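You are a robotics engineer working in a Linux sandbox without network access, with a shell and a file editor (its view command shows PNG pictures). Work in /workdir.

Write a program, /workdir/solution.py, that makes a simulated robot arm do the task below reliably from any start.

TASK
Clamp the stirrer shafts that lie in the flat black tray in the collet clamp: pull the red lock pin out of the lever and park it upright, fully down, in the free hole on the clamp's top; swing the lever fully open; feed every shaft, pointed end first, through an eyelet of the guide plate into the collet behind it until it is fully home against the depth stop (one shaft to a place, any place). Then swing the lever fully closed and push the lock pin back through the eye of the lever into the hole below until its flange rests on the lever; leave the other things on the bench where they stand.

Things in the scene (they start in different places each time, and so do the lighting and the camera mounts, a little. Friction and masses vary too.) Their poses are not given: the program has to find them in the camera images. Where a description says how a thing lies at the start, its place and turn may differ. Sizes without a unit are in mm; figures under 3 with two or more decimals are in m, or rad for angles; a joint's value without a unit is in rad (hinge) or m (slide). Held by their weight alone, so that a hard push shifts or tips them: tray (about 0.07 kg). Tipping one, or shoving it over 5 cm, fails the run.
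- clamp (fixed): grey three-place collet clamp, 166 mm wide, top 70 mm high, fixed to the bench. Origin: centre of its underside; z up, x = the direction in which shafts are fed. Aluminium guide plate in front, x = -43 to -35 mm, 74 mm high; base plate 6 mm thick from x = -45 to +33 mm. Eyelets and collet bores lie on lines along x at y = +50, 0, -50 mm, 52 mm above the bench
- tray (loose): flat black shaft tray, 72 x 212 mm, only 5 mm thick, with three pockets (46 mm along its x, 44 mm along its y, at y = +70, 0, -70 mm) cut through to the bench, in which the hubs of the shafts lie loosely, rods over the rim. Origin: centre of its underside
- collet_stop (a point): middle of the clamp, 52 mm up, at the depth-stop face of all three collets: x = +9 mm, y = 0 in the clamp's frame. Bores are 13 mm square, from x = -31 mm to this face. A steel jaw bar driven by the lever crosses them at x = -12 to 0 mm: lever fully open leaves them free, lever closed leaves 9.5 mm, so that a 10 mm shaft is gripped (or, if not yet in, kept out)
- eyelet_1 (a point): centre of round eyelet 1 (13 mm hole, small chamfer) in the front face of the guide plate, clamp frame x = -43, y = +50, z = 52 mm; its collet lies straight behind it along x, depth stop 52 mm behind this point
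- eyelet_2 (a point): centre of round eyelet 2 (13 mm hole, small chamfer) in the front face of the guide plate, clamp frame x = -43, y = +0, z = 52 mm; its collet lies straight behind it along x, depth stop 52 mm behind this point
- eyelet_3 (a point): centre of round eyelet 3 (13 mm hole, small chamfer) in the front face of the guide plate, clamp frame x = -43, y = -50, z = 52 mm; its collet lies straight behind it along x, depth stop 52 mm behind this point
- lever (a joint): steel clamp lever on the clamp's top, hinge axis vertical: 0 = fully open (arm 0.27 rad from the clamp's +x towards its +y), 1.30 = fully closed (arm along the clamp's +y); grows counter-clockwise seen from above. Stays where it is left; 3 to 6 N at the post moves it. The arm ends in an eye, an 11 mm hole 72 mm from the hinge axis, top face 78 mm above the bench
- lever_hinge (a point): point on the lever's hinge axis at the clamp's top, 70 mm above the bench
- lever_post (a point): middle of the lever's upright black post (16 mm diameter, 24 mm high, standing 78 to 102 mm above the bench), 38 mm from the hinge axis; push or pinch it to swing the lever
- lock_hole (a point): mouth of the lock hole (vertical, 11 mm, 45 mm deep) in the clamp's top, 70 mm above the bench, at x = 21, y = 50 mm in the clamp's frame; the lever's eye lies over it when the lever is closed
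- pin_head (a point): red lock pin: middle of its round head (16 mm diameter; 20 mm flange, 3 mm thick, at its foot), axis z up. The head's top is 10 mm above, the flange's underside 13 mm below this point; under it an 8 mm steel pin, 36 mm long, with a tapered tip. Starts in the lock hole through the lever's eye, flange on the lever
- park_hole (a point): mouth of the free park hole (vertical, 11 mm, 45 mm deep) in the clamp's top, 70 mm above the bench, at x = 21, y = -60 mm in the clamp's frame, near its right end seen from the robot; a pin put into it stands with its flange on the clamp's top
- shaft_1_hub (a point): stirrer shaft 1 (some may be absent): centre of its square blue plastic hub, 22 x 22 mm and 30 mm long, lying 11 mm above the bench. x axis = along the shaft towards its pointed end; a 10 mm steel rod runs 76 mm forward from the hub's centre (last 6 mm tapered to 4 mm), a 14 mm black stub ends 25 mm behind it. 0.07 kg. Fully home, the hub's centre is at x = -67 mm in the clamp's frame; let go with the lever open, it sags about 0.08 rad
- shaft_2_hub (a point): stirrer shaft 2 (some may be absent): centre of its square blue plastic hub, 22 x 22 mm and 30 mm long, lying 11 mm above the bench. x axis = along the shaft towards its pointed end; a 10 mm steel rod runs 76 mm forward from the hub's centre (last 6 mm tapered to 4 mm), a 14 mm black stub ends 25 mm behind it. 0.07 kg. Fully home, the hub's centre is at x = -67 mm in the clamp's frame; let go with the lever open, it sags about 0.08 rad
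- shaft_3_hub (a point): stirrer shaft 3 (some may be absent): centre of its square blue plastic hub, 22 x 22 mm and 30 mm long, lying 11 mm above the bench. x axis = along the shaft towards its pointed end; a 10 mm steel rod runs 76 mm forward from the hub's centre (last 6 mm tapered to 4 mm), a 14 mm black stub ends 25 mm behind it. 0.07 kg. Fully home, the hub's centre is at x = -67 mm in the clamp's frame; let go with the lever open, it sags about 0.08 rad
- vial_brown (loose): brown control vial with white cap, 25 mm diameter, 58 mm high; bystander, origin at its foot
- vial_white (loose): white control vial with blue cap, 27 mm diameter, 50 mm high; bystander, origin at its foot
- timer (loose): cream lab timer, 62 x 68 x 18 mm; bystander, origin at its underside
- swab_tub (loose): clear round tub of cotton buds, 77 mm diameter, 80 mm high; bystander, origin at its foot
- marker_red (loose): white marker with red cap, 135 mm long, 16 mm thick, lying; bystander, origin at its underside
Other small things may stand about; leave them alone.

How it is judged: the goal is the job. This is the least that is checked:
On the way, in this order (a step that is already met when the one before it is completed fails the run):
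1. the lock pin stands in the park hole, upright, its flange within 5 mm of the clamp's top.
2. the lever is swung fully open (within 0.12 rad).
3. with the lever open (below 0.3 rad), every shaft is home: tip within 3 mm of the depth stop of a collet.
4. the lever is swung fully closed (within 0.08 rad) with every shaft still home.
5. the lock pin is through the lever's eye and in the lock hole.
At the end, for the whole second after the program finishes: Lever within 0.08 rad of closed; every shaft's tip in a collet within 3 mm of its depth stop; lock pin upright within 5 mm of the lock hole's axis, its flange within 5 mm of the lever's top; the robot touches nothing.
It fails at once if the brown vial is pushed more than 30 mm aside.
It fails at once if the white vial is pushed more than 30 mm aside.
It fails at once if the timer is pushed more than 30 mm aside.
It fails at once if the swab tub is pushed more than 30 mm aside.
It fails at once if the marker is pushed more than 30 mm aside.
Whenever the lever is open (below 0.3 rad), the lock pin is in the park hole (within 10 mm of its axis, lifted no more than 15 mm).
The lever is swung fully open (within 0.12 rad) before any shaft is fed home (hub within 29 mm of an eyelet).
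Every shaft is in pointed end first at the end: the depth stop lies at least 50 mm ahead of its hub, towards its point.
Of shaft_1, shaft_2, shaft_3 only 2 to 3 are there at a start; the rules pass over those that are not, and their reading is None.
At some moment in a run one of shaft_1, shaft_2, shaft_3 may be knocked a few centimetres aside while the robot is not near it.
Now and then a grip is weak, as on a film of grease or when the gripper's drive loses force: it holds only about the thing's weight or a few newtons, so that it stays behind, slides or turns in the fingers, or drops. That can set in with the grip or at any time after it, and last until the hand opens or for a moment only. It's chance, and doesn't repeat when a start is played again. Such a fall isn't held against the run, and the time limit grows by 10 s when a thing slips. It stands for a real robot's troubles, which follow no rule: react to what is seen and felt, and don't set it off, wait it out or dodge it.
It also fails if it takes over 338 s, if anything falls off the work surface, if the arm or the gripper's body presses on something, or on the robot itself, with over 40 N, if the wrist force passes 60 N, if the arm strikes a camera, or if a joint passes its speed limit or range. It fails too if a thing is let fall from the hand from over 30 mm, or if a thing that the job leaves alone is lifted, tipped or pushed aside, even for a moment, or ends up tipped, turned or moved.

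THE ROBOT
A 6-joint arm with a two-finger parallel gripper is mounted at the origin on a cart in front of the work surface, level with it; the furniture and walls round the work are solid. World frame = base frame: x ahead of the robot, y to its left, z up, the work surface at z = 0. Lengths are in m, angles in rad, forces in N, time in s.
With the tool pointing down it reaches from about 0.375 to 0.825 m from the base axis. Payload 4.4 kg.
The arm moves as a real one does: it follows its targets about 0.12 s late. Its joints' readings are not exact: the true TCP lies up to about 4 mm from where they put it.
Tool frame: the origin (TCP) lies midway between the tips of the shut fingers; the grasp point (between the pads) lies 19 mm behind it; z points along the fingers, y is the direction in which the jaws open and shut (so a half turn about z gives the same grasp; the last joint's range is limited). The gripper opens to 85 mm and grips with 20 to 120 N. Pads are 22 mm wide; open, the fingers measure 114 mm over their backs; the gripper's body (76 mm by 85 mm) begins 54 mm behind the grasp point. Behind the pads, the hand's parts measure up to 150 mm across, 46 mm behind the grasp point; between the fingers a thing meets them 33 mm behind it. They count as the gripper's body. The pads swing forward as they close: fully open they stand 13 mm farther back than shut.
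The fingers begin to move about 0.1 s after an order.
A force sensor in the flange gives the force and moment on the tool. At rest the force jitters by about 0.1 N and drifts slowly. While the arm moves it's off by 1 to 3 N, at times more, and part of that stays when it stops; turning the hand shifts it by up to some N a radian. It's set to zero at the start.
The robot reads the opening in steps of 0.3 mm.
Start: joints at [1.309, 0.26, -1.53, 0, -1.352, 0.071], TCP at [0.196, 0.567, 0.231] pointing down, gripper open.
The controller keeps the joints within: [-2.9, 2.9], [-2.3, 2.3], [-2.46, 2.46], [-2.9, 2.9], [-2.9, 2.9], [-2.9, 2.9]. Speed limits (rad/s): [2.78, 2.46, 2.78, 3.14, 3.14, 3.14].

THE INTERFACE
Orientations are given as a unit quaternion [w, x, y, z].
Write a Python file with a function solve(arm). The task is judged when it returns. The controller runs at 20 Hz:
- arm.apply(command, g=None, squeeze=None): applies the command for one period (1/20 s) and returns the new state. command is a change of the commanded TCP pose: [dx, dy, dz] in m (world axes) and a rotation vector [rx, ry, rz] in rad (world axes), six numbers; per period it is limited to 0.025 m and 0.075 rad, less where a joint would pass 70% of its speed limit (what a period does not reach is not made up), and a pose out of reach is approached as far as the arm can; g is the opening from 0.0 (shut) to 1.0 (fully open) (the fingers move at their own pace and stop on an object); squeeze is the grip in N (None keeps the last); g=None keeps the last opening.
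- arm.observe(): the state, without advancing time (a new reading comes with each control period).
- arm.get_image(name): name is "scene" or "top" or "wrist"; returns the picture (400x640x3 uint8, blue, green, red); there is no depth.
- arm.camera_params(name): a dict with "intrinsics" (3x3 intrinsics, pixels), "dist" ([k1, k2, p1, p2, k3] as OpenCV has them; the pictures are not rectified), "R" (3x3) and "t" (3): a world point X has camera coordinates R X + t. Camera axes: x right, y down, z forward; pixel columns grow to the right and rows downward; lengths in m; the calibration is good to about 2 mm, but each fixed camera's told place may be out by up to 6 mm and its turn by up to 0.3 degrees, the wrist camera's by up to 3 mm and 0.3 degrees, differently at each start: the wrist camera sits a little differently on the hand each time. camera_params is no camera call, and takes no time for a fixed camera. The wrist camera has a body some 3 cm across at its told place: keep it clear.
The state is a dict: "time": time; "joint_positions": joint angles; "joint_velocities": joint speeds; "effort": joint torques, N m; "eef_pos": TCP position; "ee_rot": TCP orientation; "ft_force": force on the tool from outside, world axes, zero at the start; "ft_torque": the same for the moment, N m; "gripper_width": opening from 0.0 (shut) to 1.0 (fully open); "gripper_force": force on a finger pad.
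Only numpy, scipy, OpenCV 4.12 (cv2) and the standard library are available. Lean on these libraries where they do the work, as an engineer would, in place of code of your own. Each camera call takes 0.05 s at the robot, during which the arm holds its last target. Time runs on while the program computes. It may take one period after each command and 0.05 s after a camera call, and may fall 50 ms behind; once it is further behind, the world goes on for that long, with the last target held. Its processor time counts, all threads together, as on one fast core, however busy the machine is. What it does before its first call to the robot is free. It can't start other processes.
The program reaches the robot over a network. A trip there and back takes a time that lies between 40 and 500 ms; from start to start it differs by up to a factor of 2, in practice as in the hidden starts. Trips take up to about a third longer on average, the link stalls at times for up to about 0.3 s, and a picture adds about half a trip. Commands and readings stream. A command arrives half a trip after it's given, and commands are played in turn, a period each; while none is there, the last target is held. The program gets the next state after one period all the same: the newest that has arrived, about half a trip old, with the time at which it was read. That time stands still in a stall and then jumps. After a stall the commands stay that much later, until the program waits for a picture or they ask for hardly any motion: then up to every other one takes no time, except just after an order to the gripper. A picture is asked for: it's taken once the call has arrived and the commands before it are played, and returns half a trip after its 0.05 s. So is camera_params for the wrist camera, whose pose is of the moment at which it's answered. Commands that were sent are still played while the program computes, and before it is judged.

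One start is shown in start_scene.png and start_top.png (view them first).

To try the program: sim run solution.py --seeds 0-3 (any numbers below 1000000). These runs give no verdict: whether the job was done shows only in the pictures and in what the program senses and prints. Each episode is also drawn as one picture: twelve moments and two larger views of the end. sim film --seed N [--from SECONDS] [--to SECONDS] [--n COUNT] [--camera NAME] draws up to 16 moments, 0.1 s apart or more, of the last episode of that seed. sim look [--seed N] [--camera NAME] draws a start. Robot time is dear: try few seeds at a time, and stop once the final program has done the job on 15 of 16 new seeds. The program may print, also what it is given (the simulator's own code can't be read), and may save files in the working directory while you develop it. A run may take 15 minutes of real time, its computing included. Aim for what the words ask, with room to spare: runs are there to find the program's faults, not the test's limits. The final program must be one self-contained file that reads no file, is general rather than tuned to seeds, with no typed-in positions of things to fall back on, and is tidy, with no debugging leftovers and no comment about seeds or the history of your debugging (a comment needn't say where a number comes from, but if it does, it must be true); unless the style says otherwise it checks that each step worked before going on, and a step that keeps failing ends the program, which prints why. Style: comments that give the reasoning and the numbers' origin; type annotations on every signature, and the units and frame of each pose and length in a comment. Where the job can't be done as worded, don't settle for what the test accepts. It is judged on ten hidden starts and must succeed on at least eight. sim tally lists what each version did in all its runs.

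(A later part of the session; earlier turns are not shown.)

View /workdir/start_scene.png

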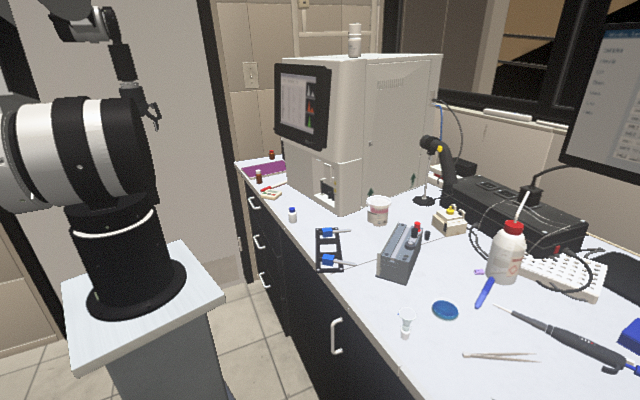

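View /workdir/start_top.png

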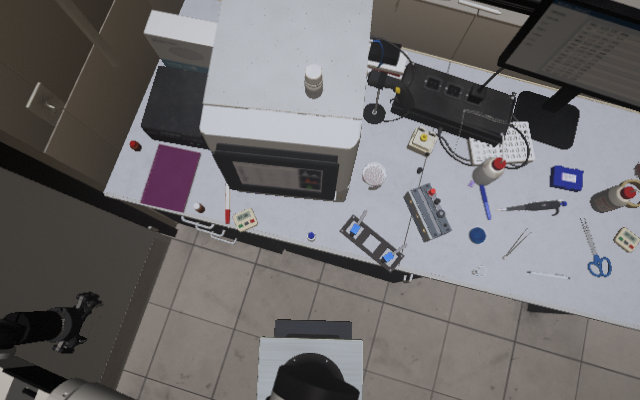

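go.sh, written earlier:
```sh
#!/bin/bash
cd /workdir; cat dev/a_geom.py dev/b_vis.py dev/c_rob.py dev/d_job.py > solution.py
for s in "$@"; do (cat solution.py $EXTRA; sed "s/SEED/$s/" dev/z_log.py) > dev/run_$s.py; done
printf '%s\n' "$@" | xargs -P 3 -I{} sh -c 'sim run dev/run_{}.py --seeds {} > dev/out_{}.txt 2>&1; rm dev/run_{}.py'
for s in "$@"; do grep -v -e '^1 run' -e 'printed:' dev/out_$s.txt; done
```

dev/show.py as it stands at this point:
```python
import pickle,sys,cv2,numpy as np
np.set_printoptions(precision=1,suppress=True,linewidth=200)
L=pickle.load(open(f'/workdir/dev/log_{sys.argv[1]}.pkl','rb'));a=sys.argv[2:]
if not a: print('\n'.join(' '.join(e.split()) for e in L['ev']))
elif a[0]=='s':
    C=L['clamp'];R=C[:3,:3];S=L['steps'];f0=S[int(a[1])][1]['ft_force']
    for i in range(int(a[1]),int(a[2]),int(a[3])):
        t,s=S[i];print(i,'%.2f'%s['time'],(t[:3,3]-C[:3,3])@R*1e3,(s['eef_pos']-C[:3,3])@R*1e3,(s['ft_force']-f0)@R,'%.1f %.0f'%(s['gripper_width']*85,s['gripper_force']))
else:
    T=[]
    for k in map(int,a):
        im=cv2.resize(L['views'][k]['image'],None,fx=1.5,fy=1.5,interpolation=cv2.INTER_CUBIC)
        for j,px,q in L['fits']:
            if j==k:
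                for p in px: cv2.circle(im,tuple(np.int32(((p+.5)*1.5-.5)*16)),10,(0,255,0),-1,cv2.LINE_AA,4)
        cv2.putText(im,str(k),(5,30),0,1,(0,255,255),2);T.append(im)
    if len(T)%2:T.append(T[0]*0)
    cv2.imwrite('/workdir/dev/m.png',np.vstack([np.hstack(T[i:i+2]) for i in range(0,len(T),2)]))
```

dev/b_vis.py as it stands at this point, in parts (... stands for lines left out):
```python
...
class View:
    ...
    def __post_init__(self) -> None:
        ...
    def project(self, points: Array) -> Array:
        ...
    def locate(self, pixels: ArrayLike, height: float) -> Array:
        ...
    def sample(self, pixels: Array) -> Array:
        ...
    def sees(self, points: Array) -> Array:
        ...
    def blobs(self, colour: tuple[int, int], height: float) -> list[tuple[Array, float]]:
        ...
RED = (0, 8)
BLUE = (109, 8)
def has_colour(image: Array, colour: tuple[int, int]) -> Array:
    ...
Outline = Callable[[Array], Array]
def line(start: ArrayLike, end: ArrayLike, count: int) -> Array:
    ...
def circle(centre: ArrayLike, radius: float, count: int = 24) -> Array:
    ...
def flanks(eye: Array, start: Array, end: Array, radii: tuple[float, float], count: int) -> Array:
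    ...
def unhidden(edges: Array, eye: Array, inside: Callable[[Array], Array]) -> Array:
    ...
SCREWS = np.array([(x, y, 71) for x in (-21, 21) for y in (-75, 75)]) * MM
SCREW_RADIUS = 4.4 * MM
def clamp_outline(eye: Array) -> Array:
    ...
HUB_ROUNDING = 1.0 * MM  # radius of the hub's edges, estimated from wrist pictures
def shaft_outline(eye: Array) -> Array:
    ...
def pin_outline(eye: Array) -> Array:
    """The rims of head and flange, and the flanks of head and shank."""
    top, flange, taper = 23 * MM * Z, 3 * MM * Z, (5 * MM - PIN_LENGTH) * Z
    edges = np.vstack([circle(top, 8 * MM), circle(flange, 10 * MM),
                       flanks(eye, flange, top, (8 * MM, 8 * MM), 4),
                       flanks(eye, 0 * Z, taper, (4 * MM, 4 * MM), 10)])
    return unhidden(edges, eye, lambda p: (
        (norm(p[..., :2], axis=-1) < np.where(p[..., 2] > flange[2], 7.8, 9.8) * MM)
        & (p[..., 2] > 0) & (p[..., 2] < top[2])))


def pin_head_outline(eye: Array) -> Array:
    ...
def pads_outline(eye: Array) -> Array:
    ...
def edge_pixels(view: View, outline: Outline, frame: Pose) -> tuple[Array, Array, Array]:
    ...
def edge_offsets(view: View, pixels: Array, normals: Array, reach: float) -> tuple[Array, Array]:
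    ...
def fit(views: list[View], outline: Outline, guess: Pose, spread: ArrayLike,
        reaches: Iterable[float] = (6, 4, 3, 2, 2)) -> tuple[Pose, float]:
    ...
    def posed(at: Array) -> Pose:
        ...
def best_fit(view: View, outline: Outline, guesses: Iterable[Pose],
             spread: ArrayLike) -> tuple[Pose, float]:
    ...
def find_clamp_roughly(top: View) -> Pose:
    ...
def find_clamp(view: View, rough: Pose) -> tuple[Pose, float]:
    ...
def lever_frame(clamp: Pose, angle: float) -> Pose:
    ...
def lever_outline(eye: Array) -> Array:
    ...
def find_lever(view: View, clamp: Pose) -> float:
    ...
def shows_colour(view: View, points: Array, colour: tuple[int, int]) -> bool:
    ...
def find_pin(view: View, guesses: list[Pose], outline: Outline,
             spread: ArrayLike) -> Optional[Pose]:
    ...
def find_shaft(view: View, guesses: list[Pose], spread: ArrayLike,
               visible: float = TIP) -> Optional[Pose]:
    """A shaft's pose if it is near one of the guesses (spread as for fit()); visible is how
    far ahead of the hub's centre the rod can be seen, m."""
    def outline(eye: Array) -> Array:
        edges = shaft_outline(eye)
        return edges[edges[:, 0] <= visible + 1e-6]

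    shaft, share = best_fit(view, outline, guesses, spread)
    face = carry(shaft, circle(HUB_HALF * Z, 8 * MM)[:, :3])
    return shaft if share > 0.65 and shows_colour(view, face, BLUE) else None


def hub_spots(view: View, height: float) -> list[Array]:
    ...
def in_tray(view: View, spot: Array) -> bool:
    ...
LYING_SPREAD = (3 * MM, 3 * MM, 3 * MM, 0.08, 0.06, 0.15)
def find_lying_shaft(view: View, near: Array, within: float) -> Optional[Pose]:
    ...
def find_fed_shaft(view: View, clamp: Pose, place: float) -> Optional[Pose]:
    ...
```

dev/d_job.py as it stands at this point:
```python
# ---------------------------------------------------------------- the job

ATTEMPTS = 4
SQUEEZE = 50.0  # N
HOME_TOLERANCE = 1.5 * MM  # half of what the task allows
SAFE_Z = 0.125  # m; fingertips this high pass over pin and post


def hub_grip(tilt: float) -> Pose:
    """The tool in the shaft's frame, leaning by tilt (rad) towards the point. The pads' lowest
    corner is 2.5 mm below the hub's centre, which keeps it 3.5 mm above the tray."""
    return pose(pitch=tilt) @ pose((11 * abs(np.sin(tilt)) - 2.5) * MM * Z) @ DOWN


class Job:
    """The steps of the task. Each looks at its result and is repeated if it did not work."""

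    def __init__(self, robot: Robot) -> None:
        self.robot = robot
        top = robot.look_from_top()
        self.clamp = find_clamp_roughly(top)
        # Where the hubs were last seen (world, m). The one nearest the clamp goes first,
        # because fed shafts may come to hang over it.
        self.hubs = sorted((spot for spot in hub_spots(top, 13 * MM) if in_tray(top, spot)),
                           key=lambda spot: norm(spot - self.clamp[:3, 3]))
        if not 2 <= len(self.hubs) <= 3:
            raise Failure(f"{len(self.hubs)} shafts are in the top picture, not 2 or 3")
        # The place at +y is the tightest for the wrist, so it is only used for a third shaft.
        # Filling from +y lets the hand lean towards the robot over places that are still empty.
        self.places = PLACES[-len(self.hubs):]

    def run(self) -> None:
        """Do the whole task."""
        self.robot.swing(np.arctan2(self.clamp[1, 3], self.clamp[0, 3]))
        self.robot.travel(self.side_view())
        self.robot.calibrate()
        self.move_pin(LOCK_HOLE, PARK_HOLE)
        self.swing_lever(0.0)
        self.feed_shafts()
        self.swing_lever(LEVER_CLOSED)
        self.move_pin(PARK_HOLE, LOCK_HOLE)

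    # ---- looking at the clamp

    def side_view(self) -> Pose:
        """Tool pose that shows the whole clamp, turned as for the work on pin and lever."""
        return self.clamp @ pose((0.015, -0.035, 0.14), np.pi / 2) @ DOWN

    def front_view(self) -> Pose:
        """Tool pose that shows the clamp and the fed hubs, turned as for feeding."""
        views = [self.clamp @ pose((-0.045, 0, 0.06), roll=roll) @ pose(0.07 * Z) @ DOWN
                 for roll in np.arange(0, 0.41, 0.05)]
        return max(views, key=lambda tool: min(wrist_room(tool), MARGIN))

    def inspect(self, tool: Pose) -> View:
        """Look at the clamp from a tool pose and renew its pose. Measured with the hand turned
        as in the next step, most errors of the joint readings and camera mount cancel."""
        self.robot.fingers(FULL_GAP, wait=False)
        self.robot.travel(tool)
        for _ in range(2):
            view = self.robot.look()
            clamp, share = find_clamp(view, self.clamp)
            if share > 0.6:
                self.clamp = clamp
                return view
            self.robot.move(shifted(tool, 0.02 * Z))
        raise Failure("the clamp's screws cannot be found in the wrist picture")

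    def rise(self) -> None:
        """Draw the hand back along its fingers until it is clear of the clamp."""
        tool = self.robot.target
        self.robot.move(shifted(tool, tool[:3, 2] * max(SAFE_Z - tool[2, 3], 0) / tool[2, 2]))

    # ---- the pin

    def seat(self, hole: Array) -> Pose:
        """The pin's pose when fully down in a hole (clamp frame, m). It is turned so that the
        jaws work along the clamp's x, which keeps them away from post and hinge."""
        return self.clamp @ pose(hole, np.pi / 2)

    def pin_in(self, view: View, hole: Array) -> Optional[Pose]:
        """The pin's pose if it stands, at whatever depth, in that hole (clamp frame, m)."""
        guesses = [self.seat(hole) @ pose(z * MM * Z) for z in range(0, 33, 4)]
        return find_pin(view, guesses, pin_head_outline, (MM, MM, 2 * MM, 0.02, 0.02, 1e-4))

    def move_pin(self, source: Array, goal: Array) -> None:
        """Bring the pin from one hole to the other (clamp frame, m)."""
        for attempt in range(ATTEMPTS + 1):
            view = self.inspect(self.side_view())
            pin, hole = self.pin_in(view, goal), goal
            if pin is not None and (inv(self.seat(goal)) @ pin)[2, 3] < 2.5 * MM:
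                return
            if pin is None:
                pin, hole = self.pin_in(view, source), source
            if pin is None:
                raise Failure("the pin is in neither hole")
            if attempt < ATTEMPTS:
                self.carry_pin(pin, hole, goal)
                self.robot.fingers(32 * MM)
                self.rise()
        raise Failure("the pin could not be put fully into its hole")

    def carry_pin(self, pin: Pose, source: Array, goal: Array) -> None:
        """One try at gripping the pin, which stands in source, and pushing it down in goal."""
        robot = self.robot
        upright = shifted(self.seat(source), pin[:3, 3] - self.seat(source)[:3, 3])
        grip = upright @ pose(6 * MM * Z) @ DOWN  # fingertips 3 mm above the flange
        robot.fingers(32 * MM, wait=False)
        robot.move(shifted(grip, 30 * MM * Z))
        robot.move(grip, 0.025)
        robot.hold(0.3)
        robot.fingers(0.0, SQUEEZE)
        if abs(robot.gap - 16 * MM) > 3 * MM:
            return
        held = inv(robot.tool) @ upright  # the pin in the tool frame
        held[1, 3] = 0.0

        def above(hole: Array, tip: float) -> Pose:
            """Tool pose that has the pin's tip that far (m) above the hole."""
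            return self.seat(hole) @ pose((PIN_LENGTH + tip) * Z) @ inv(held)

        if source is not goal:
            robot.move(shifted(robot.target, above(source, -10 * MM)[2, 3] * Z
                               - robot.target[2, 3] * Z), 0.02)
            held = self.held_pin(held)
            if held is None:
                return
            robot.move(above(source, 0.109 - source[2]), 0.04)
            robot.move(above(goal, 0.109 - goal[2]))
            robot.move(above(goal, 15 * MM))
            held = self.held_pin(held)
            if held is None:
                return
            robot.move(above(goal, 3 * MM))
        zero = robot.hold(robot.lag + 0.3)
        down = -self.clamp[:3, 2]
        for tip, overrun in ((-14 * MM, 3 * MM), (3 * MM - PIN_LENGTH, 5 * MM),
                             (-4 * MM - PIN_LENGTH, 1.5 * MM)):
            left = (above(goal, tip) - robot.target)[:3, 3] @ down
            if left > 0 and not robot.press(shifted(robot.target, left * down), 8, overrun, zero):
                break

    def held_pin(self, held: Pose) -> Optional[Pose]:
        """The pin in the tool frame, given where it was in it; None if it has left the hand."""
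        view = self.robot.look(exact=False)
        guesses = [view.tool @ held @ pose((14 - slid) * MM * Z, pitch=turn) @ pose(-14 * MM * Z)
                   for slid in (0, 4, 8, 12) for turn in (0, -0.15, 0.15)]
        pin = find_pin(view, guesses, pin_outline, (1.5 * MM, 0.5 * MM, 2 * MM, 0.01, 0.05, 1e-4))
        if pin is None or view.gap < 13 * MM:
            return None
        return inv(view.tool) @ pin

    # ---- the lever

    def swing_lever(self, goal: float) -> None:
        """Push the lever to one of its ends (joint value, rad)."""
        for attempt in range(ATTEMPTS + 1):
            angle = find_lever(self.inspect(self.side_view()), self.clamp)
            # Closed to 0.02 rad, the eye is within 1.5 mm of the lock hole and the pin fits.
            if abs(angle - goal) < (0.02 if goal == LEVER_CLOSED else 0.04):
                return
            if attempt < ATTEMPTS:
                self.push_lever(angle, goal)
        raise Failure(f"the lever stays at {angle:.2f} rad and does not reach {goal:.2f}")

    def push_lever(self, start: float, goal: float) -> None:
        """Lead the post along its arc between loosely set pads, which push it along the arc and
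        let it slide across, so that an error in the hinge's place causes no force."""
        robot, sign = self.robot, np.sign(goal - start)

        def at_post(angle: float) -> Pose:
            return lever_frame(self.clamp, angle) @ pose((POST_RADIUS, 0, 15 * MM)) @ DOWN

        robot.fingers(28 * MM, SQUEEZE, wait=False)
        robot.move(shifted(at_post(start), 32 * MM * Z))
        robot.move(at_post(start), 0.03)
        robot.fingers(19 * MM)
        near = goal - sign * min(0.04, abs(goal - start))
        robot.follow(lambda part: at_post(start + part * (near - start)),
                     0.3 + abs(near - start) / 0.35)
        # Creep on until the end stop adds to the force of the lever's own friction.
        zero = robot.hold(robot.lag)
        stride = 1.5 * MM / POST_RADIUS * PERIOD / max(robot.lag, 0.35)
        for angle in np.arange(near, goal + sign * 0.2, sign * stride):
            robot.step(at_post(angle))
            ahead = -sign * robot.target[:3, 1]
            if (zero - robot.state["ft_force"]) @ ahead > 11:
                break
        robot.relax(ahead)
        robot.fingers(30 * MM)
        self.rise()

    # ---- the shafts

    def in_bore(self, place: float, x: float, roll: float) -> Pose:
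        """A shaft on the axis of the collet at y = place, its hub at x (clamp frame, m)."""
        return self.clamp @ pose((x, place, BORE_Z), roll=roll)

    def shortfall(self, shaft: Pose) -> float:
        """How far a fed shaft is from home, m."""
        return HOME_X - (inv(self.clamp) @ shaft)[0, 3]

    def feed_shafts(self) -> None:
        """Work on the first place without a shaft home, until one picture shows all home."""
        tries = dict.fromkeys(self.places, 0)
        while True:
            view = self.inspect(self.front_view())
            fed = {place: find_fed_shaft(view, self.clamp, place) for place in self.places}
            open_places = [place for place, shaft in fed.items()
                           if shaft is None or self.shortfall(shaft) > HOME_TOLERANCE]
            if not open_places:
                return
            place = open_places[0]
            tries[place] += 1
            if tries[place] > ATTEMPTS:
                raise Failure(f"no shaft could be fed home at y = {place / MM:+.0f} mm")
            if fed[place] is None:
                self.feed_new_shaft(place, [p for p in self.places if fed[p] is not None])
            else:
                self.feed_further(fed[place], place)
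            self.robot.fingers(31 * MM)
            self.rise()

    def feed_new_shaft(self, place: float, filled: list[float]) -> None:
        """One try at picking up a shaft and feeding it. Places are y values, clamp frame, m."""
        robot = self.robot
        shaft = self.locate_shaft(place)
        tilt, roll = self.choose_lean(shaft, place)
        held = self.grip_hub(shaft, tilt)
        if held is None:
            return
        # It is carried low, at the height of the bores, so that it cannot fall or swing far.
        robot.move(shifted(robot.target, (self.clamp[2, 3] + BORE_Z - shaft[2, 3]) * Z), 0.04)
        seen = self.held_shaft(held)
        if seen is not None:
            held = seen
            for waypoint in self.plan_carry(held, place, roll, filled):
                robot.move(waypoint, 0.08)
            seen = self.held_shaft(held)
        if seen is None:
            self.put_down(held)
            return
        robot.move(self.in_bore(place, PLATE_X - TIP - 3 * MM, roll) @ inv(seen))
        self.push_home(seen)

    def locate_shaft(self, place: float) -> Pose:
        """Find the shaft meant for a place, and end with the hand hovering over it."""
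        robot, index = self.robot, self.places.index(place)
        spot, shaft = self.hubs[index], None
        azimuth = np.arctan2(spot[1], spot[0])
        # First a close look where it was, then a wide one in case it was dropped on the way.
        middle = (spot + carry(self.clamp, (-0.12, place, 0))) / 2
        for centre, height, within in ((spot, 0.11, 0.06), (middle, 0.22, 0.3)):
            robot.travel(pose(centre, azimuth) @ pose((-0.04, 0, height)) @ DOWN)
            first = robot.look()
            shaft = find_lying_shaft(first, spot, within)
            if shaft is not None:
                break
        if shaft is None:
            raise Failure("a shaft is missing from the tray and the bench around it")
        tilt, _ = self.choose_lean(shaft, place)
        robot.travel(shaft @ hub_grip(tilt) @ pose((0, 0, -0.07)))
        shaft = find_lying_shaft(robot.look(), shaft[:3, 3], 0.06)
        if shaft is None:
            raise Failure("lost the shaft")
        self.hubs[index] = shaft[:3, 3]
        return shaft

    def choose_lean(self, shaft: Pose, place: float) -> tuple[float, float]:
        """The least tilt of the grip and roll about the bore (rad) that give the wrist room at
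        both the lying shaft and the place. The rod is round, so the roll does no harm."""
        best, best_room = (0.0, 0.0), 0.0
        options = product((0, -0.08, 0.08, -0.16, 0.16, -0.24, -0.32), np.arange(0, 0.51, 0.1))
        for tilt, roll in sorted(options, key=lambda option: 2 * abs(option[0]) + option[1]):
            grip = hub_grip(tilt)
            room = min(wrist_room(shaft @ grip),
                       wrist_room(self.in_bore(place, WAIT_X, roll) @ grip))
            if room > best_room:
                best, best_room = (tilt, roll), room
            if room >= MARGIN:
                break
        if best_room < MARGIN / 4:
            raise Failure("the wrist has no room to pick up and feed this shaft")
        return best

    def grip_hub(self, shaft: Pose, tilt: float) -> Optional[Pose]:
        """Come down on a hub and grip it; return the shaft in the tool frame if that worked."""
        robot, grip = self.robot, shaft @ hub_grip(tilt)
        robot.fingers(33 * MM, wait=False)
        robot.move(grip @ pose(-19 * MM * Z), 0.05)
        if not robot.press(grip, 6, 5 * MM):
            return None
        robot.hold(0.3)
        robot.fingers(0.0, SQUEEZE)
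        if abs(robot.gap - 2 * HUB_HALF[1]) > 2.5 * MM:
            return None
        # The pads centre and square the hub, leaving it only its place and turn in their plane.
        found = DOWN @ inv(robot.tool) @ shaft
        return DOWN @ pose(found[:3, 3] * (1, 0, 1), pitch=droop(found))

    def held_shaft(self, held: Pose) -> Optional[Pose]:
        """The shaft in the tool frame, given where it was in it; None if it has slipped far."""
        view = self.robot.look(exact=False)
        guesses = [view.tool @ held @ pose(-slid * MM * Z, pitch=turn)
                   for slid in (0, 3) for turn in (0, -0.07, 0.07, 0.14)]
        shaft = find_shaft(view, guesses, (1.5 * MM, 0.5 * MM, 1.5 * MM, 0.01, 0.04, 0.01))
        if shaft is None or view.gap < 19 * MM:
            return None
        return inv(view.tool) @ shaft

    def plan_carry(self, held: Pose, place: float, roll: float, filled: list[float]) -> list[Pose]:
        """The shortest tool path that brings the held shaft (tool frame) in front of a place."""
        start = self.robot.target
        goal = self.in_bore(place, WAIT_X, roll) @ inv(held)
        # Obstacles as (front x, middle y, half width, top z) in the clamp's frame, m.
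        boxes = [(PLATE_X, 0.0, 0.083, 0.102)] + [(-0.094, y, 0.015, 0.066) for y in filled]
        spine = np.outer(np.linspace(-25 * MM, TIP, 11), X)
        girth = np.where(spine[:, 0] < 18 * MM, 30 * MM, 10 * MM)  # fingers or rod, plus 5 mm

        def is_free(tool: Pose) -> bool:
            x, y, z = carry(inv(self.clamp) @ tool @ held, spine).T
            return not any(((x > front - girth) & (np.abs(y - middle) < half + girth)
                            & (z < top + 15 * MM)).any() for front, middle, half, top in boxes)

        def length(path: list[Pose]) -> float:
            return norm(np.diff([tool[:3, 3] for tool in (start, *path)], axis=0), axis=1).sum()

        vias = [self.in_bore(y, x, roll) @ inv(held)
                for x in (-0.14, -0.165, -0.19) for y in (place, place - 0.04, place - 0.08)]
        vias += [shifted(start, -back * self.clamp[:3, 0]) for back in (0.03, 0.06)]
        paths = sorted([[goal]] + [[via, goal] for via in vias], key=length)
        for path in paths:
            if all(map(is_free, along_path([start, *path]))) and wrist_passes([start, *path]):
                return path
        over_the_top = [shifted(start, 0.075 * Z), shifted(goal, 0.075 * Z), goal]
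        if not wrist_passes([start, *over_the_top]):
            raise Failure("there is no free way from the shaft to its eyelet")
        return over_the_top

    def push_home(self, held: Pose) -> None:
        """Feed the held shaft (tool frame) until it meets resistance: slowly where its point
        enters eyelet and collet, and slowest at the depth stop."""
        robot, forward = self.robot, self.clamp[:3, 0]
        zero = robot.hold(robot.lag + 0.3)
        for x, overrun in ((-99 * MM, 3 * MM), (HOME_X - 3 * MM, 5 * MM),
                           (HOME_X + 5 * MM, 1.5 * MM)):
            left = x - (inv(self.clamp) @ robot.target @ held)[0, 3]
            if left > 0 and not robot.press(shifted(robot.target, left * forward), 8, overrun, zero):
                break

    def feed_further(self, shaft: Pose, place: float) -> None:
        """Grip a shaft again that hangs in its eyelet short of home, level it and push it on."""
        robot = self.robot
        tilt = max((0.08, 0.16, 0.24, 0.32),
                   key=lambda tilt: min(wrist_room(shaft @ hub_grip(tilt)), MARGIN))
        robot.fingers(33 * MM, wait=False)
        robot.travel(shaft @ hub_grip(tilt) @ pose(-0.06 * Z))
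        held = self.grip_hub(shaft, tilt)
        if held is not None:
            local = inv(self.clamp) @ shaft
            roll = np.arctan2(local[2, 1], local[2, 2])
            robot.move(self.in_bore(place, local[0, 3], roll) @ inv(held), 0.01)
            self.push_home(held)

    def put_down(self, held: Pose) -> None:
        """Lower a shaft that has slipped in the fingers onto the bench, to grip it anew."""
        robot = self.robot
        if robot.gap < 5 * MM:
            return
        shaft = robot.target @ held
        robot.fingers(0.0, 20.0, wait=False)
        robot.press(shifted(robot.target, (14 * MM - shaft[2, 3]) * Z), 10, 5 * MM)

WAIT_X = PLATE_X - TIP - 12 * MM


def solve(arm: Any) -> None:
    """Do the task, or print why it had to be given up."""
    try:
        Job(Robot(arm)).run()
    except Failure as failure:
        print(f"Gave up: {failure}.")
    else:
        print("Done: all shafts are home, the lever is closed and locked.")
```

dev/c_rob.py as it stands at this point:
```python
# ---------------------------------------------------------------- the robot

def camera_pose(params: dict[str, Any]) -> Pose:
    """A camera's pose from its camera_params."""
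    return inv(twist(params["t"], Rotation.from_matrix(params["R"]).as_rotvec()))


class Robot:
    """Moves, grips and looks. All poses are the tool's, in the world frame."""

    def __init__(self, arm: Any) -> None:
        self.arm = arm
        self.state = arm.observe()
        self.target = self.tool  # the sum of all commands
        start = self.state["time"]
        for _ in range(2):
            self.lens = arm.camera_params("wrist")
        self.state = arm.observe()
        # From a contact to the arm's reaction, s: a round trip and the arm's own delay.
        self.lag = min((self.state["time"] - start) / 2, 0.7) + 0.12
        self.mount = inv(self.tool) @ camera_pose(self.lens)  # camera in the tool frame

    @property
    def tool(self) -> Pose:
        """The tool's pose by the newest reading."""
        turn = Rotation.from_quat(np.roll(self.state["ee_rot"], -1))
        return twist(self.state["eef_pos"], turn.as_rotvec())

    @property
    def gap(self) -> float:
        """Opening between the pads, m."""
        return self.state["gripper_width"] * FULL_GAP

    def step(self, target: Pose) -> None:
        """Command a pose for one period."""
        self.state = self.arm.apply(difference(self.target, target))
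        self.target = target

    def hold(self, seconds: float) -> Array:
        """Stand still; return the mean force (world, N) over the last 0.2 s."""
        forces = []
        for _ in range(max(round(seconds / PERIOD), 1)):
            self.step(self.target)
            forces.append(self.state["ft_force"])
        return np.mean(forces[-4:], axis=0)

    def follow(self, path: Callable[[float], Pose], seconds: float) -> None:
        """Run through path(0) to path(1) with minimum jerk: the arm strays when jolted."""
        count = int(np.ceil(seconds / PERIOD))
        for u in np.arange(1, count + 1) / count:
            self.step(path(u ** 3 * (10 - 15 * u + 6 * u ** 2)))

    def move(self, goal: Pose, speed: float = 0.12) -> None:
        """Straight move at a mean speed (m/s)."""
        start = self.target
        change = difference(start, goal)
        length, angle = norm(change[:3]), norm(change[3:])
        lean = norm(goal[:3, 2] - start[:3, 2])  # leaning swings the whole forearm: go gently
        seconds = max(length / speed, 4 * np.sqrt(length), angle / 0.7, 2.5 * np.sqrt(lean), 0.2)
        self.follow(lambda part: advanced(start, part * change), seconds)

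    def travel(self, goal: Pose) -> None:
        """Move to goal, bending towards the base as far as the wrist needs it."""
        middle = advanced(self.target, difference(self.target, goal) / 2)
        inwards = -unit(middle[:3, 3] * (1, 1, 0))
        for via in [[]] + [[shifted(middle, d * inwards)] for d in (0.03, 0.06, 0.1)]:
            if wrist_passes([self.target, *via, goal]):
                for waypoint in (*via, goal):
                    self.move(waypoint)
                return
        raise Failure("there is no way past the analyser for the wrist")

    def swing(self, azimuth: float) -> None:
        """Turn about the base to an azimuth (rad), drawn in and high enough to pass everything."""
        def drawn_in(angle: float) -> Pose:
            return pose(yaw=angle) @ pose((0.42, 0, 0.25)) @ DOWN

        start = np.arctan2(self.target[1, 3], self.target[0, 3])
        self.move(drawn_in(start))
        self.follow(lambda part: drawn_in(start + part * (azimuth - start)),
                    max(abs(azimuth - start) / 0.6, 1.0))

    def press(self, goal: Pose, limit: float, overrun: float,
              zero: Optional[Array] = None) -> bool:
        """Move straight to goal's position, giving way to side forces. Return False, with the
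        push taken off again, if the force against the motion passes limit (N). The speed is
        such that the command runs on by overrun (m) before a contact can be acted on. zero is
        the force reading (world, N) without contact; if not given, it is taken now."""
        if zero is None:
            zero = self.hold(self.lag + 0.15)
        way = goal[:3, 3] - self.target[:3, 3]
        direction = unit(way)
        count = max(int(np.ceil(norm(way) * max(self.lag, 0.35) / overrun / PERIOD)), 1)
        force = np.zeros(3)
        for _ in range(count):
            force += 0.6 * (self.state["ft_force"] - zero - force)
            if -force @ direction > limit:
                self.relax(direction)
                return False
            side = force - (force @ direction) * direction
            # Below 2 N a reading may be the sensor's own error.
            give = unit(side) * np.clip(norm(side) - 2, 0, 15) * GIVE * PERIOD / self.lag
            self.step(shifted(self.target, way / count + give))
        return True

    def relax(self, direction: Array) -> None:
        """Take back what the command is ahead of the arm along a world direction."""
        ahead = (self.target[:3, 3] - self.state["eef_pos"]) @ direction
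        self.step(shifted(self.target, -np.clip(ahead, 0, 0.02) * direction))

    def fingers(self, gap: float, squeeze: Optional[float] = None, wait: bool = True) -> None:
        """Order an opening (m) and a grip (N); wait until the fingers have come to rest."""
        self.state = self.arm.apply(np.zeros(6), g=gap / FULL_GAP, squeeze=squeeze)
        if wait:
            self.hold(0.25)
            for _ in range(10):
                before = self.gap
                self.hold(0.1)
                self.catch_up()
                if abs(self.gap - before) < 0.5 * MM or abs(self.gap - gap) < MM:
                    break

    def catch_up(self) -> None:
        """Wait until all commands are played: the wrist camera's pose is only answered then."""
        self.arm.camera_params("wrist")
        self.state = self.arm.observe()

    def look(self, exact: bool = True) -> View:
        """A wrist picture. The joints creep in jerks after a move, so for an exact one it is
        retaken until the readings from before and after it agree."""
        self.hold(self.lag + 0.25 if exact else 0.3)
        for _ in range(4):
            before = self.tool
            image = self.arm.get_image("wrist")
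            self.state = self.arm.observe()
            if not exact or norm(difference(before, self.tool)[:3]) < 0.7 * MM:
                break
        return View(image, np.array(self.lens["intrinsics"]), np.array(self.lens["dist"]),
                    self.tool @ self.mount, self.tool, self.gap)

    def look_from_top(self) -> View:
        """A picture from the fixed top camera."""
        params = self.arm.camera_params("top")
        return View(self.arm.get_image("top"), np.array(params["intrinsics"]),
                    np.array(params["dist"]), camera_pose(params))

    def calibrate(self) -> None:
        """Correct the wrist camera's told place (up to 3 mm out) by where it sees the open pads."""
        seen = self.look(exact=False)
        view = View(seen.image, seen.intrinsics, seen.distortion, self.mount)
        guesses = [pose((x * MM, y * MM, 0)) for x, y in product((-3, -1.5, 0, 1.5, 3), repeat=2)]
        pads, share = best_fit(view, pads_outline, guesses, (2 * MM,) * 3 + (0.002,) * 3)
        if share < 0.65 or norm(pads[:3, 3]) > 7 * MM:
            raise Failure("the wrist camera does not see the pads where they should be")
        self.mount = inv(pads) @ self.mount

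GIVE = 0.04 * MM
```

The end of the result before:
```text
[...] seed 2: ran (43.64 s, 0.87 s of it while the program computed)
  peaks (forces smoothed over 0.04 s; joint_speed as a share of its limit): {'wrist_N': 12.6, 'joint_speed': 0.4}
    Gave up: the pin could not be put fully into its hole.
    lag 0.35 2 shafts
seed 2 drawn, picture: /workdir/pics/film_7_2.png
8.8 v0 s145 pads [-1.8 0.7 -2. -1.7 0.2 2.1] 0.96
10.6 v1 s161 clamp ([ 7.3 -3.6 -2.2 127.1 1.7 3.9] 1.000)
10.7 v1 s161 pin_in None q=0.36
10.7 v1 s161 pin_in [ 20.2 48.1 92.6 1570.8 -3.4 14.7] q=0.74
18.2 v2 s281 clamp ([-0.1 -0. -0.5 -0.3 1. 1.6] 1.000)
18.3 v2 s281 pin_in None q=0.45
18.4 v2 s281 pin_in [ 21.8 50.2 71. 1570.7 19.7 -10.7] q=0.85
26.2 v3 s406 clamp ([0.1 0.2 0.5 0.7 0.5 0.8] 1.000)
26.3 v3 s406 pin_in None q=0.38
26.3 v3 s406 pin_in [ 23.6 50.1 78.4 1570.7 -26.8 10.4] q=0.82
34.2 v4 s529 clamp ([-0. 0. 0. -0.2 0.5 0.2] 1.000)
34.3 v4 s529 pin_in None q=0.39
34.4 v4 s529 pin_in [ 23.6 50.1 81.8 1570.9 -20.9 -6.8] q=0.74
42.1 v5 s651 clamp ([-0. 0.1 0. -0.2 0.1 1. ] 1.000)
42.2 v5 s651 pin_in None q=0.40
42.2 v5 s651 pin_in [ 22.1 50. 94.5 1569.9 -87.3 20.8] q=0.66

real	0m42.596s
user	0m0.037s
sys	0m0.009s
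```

```bash
cd /workdir; cat > dev/zoom.py <<'E'
import pickle,sys,cv2,numpy as np
T=[]
for a in sys.argv[1:]:
    s,k=a.split(':');L=pickle.load(open(f'/workdir/dev/log_{s}.pkl','rb'))
    for j,px,q in L['fits']:
        if j in map(int,k.split(',')) and len(px) and np.ptp(px,axis=0).max()<240:
            h=np.ptp(px,axis=0).max()/2+15;f=300/h;c=(px.max(0)+px.min(0))/2-h
            im=cv2.warpAffine(L['views'][j]['image'],np.float32([[f,0,-f*c[0]],[0,f,-f*c[1]]]),(600,600),flags=cv2.INTER_CUBIC)
            for p in px: cv2.circle(im,tuple(np.int32(np.rint((p-c)*f))),1,(0,255,0),-1)
            cv2.putText(im,'%s:%d %.2f'%(s,j,q),(5,25),0,.8,(0,255,255),2);T.append(im)
while len(T)%3:T.append(T[0]*0)
cv2.imwrite('/workdir/dev/m.png',np.vstack([np.hstack(T[i:i+3]) for i in range(0,len(T),3)]))
E
python3 dev/zoom.py 2:1,2,3; python3 dev/show.py 2 s 280 400 4
```

View /workdir/dev/m.png

```text
280 17.78 [ 14.7 -34.8 140.1] [ 14.5 -34.2 142.2] [0. 0. 0.] 85.0 0
284 18.59 [ 14.9 -32.1 139. ] [ 14.  -34.7 140.2] [-0.3 -0.   0.4] 85.0 0
288 18.78 [ 16.  -18.6 133.7] [ 14.  -34.7 140.2] [-0.3  0.   0.3] 73.9 0
292 18.97 [ 17.8   4.6 124.5] [ 13.7 -35.  138.4] [-1.  -0.1 -0.1] 47.6 0
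296 19.20 [ 19.8  28.9 114.8] [ 16.1 -19.6 133.4] [ 0.  -1.   0.5] 31.9 0
300 19.38 [ 21.1  45.3 108.3] [ 15.8 -11.1 127.1] [-0.1 -0.5 -1. ] 31.9 0
304 19.59 [ 21.5  50.2 106.4] [ 19.6  14.3 125.8] [ 0.4 -0.5  0.1] 31.9 0
308 19.76 [ 21.5  50.2 105.9] [ 21.5  35.  112.8] [0.6 0.4 0.5] 31.9 0
312 19.95 [ 21.5  50.2 101.8] [ 20.4  46.  103.3] [-0.3  0.6 -1. ] 31.9 0
316 20.19 [21.5 50.1 93.7] [ 21.6  50.3 106. ] [-0.1 -0.4 -0.2] 31.9 0
320 20.39 [21.6 50.1 84.6] [ 21.6  50.3 106. ] [-0.2 -0.6 -0.2] 31.9 0
324 20.55 [21.6 50.  78.3] [ 23.7  52.8 104.9] [0.1 0.  0.2] 31.9 0
328 20.79 [21.6 50.  76.4] [21.9 50.5 88.3] [-1.1  0.2 -0. ] 31.9 0
332 21.00 [21.6 50.  76.4] [21.1 49.4 78.4] [-0.3  0.1  0.3] 31.9 0
336 21.18 [21.6 50.  76.4] [21.6 50.  77.3] [-0.5 -0.2  0.4] 31.9 0
340 21.42 [21.6 50.  76.4] [21.7 50.  77.1] [-0.5  0.2  0.2] 31.9 0
344 21.93 [21.6 50.  76.4] [21.7 50.  77.1] [-2.  -0.7 11.5] 20.6 52
348 22.51 [21.6 50.  76.4] [21.7 50.  77.1] [-1.9 -0.7 11.8] 20.6 52
352 23.02 [21.6 50.  76.5] [21.7 50.  77. ] [-0.3  0.1  0.6] 31.9 0
356 23.23 [21.6 50.  83.2] [21.3 50.2 77. ] [-0.3  0.2  0.4] 31.9 0
360 23.43 [ 21.6  50.1 101.6] [21.3 50.2 77. ] [-0.1 -0.2  0.4] 31.9 0
364 23.64 [ 21.6  50.1 120. ] [19.7 48.4 77.8] [ 0.1  0.  -0.4] 31.9 0
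368 23.82 [ 21.5  50.1 126.7] [17.6 46.1 92.8] [ 0.1 -0.1  0.3] 31.9 0
372 24.08 [ 21.4  48.8 127. ] [ 22.3  52.2 127.6] [0.2 0.1 0.8] 31.9 0
376 24.24 [ 20.5  37.2 128.7] [ 21.6  51.3 129.5] [-0.2  0.2  0.1] 31.9 0
380 24.48 [ 18.7  14.2 132.2] [ 21.4  51.1 129.5] [0.2 0.2 0.2] 62.3 0
384 24.68 [ 16.6 -11.6 136. ] [ 17.   41.3 127. ] [ 0.3  0.  -0.7] 85.0 0
388 24.88 [ 15.2 -29.5 138.7] [ 17.1  20.  131.1] [-0.4  0.7  0.4] 85.0 0
392 25.05 [ 14.7 -35.  139.5] [ 16.1  -2.9 137.4] [-0.6 -0.5 -0.9] 85.0 0
396 25.27 [ 14.7 -35.  139.5] [ 14.8 -26.4 141.5] [ 0.4 -0.4 -0.3] 85.0 0
```

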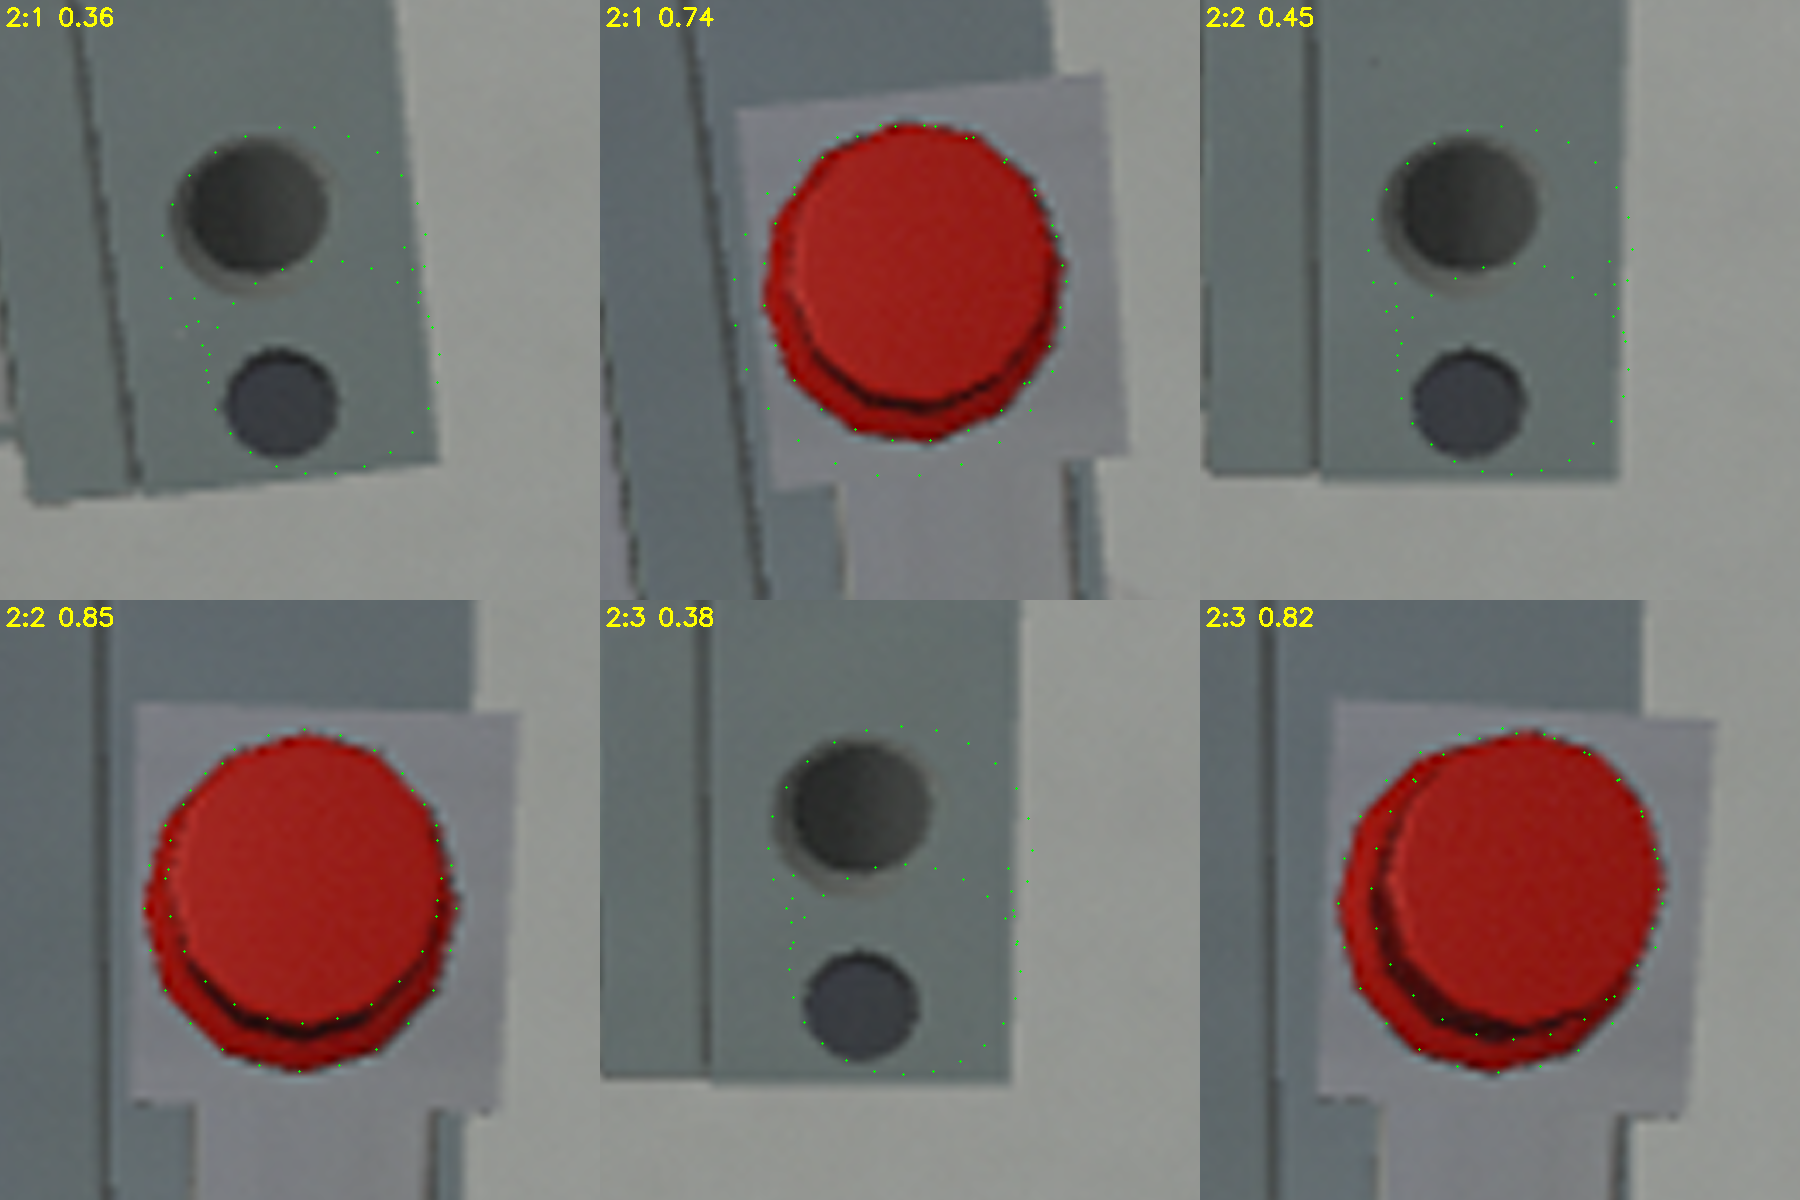

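```bash
cd /workdir; python3 - <<'E'
exec(open('dev/ed.py').read())
sub('b_vis.py','''circle(top, 8 * MM), circle(flange, 10 * MM),
                       flanks(eye, flange, top, (8 * MM, 8 * MM), 4),''','''circle(top, 7.9 * MM), circle(flange, 9.9 * MM),
                       flanks(eye, flange, top, (7.9 * MM, 7.9 * MM), 4),''','7.8, 9.8','7.7, 9.7','share > 0.65 and shows_colour(view, face, BLUE)','share > 0.7 and shows_colour(view, face, (109, 5))')
sub('d_job.py','''        guesses = [self.seat(hole) @ pose(z * MM * Z) for z in range(0, 33, 4)]
        return find_pin(view, guesses, pin_head_outline, (MM, MM, 2 * MM, 0.02, 0.02, 1e-4))
''','''        for z in range(0, 33, 8):
            guesses = [self.seat(hole) @ pose(np.array([x, y, z]) * MM) for x, y in product((-1, 1), repeat=2)]
            pin = find_pin(view, guesses, pin_head_outline, (MM, MM, (0.2 + z / 10) * MM, 0.02, 0.02, 1e-4))
            if pin is not None:
                return pin
        return None
''','''        tool = self.robot.target
        self.robot.move(shifted(tool, tool''','''        self.robot.move(self.robot.target @ pose(-18 * MM * Z), 0.016)
        tool = self.robot.target
        self.robot.move(shifted(tool, tool''','robot.move(grip, 0.025)','robot.move(grip, 0.02)','robot.move(at_post(start), 0.03)','robot.move(at_post(start), 0.02)')
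sub('c_rob.py','4 * np.sqrt(length)','5 * np.sqrt(length)')
E
time dev/go.sh 2; python3 dev/show.py 2
```

```text
seed 2: ran (54.88 s, 1.37 s of it while the program computed)
  peaks (forces smoothed over 0.04 s; joint_speed as a share of its limit): {'wrist_N': 6.58, 'joint_speed': 0.41}
    Gave up: the pin could not be put fully into its hole.
    lag 0.35 2 shafts
seed 2 drawn, picture: /workdir/pics/film_8_2.png
9.6 v0 s161 pads [-1.8 0.7 -2. -1.6 0.4 2.2] 0.98
10.9 v1 s177 clamp ([ 7.3 -3.7 -2.2 127.2 0.8 3.2] 1.000)
11.1 v1 s177 pin_in None q=0.20
11.1 v1 s177 pin_in [ 21.5 49.8 77.9 1570.8 -8.4 -4.5] q=0.80
20.9 v2 s340 clamp ([ 0.3 0.4 0.6 -0.6 0. 3.3] 1.000)
21.1 v2 s340 pin_in None q=0.24
21.1 v2 s340 pin_in [ 21.6 50.2 77.9 1570.9 -15.7 -8.7] q=0.86
31.0 v3 s503 clamp ([-0.3 -0.2 -0.5 0.4 1.3 -0.1] 1.000)
31.2 v3 s503 pin_in None q=0.27
31.2 v3 s503 pin_in [ 22.1 50.2 77.9 1570.9 -17.1 -8.7] q=0.84
38.1 v4 s613 held_pin None q=0.46
43.2 v5 s689 clamp ([ 0. 0. -0.1 0. 0.5 0.8] 1.000)
43.5 v5 s689 pin_in None q=0.25
43.5 v5 s689 pin_in [ 21.3 50. 78. 1570.9 -16.4 -11.6] q=0.82
53.2 v6 s852 clamp ([-0.1 0. -0. -0.1 0.8 0.1] 1.000)
53.4 v6 s852 pin_in None q=0.22
53.4 v6 s852 pin_in [ 21.9 50.1 77.9 1570.9 -19. -15.1] q=0.84

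real	0m47.710s
user	0m0.027s
sys	0m0.015s
```

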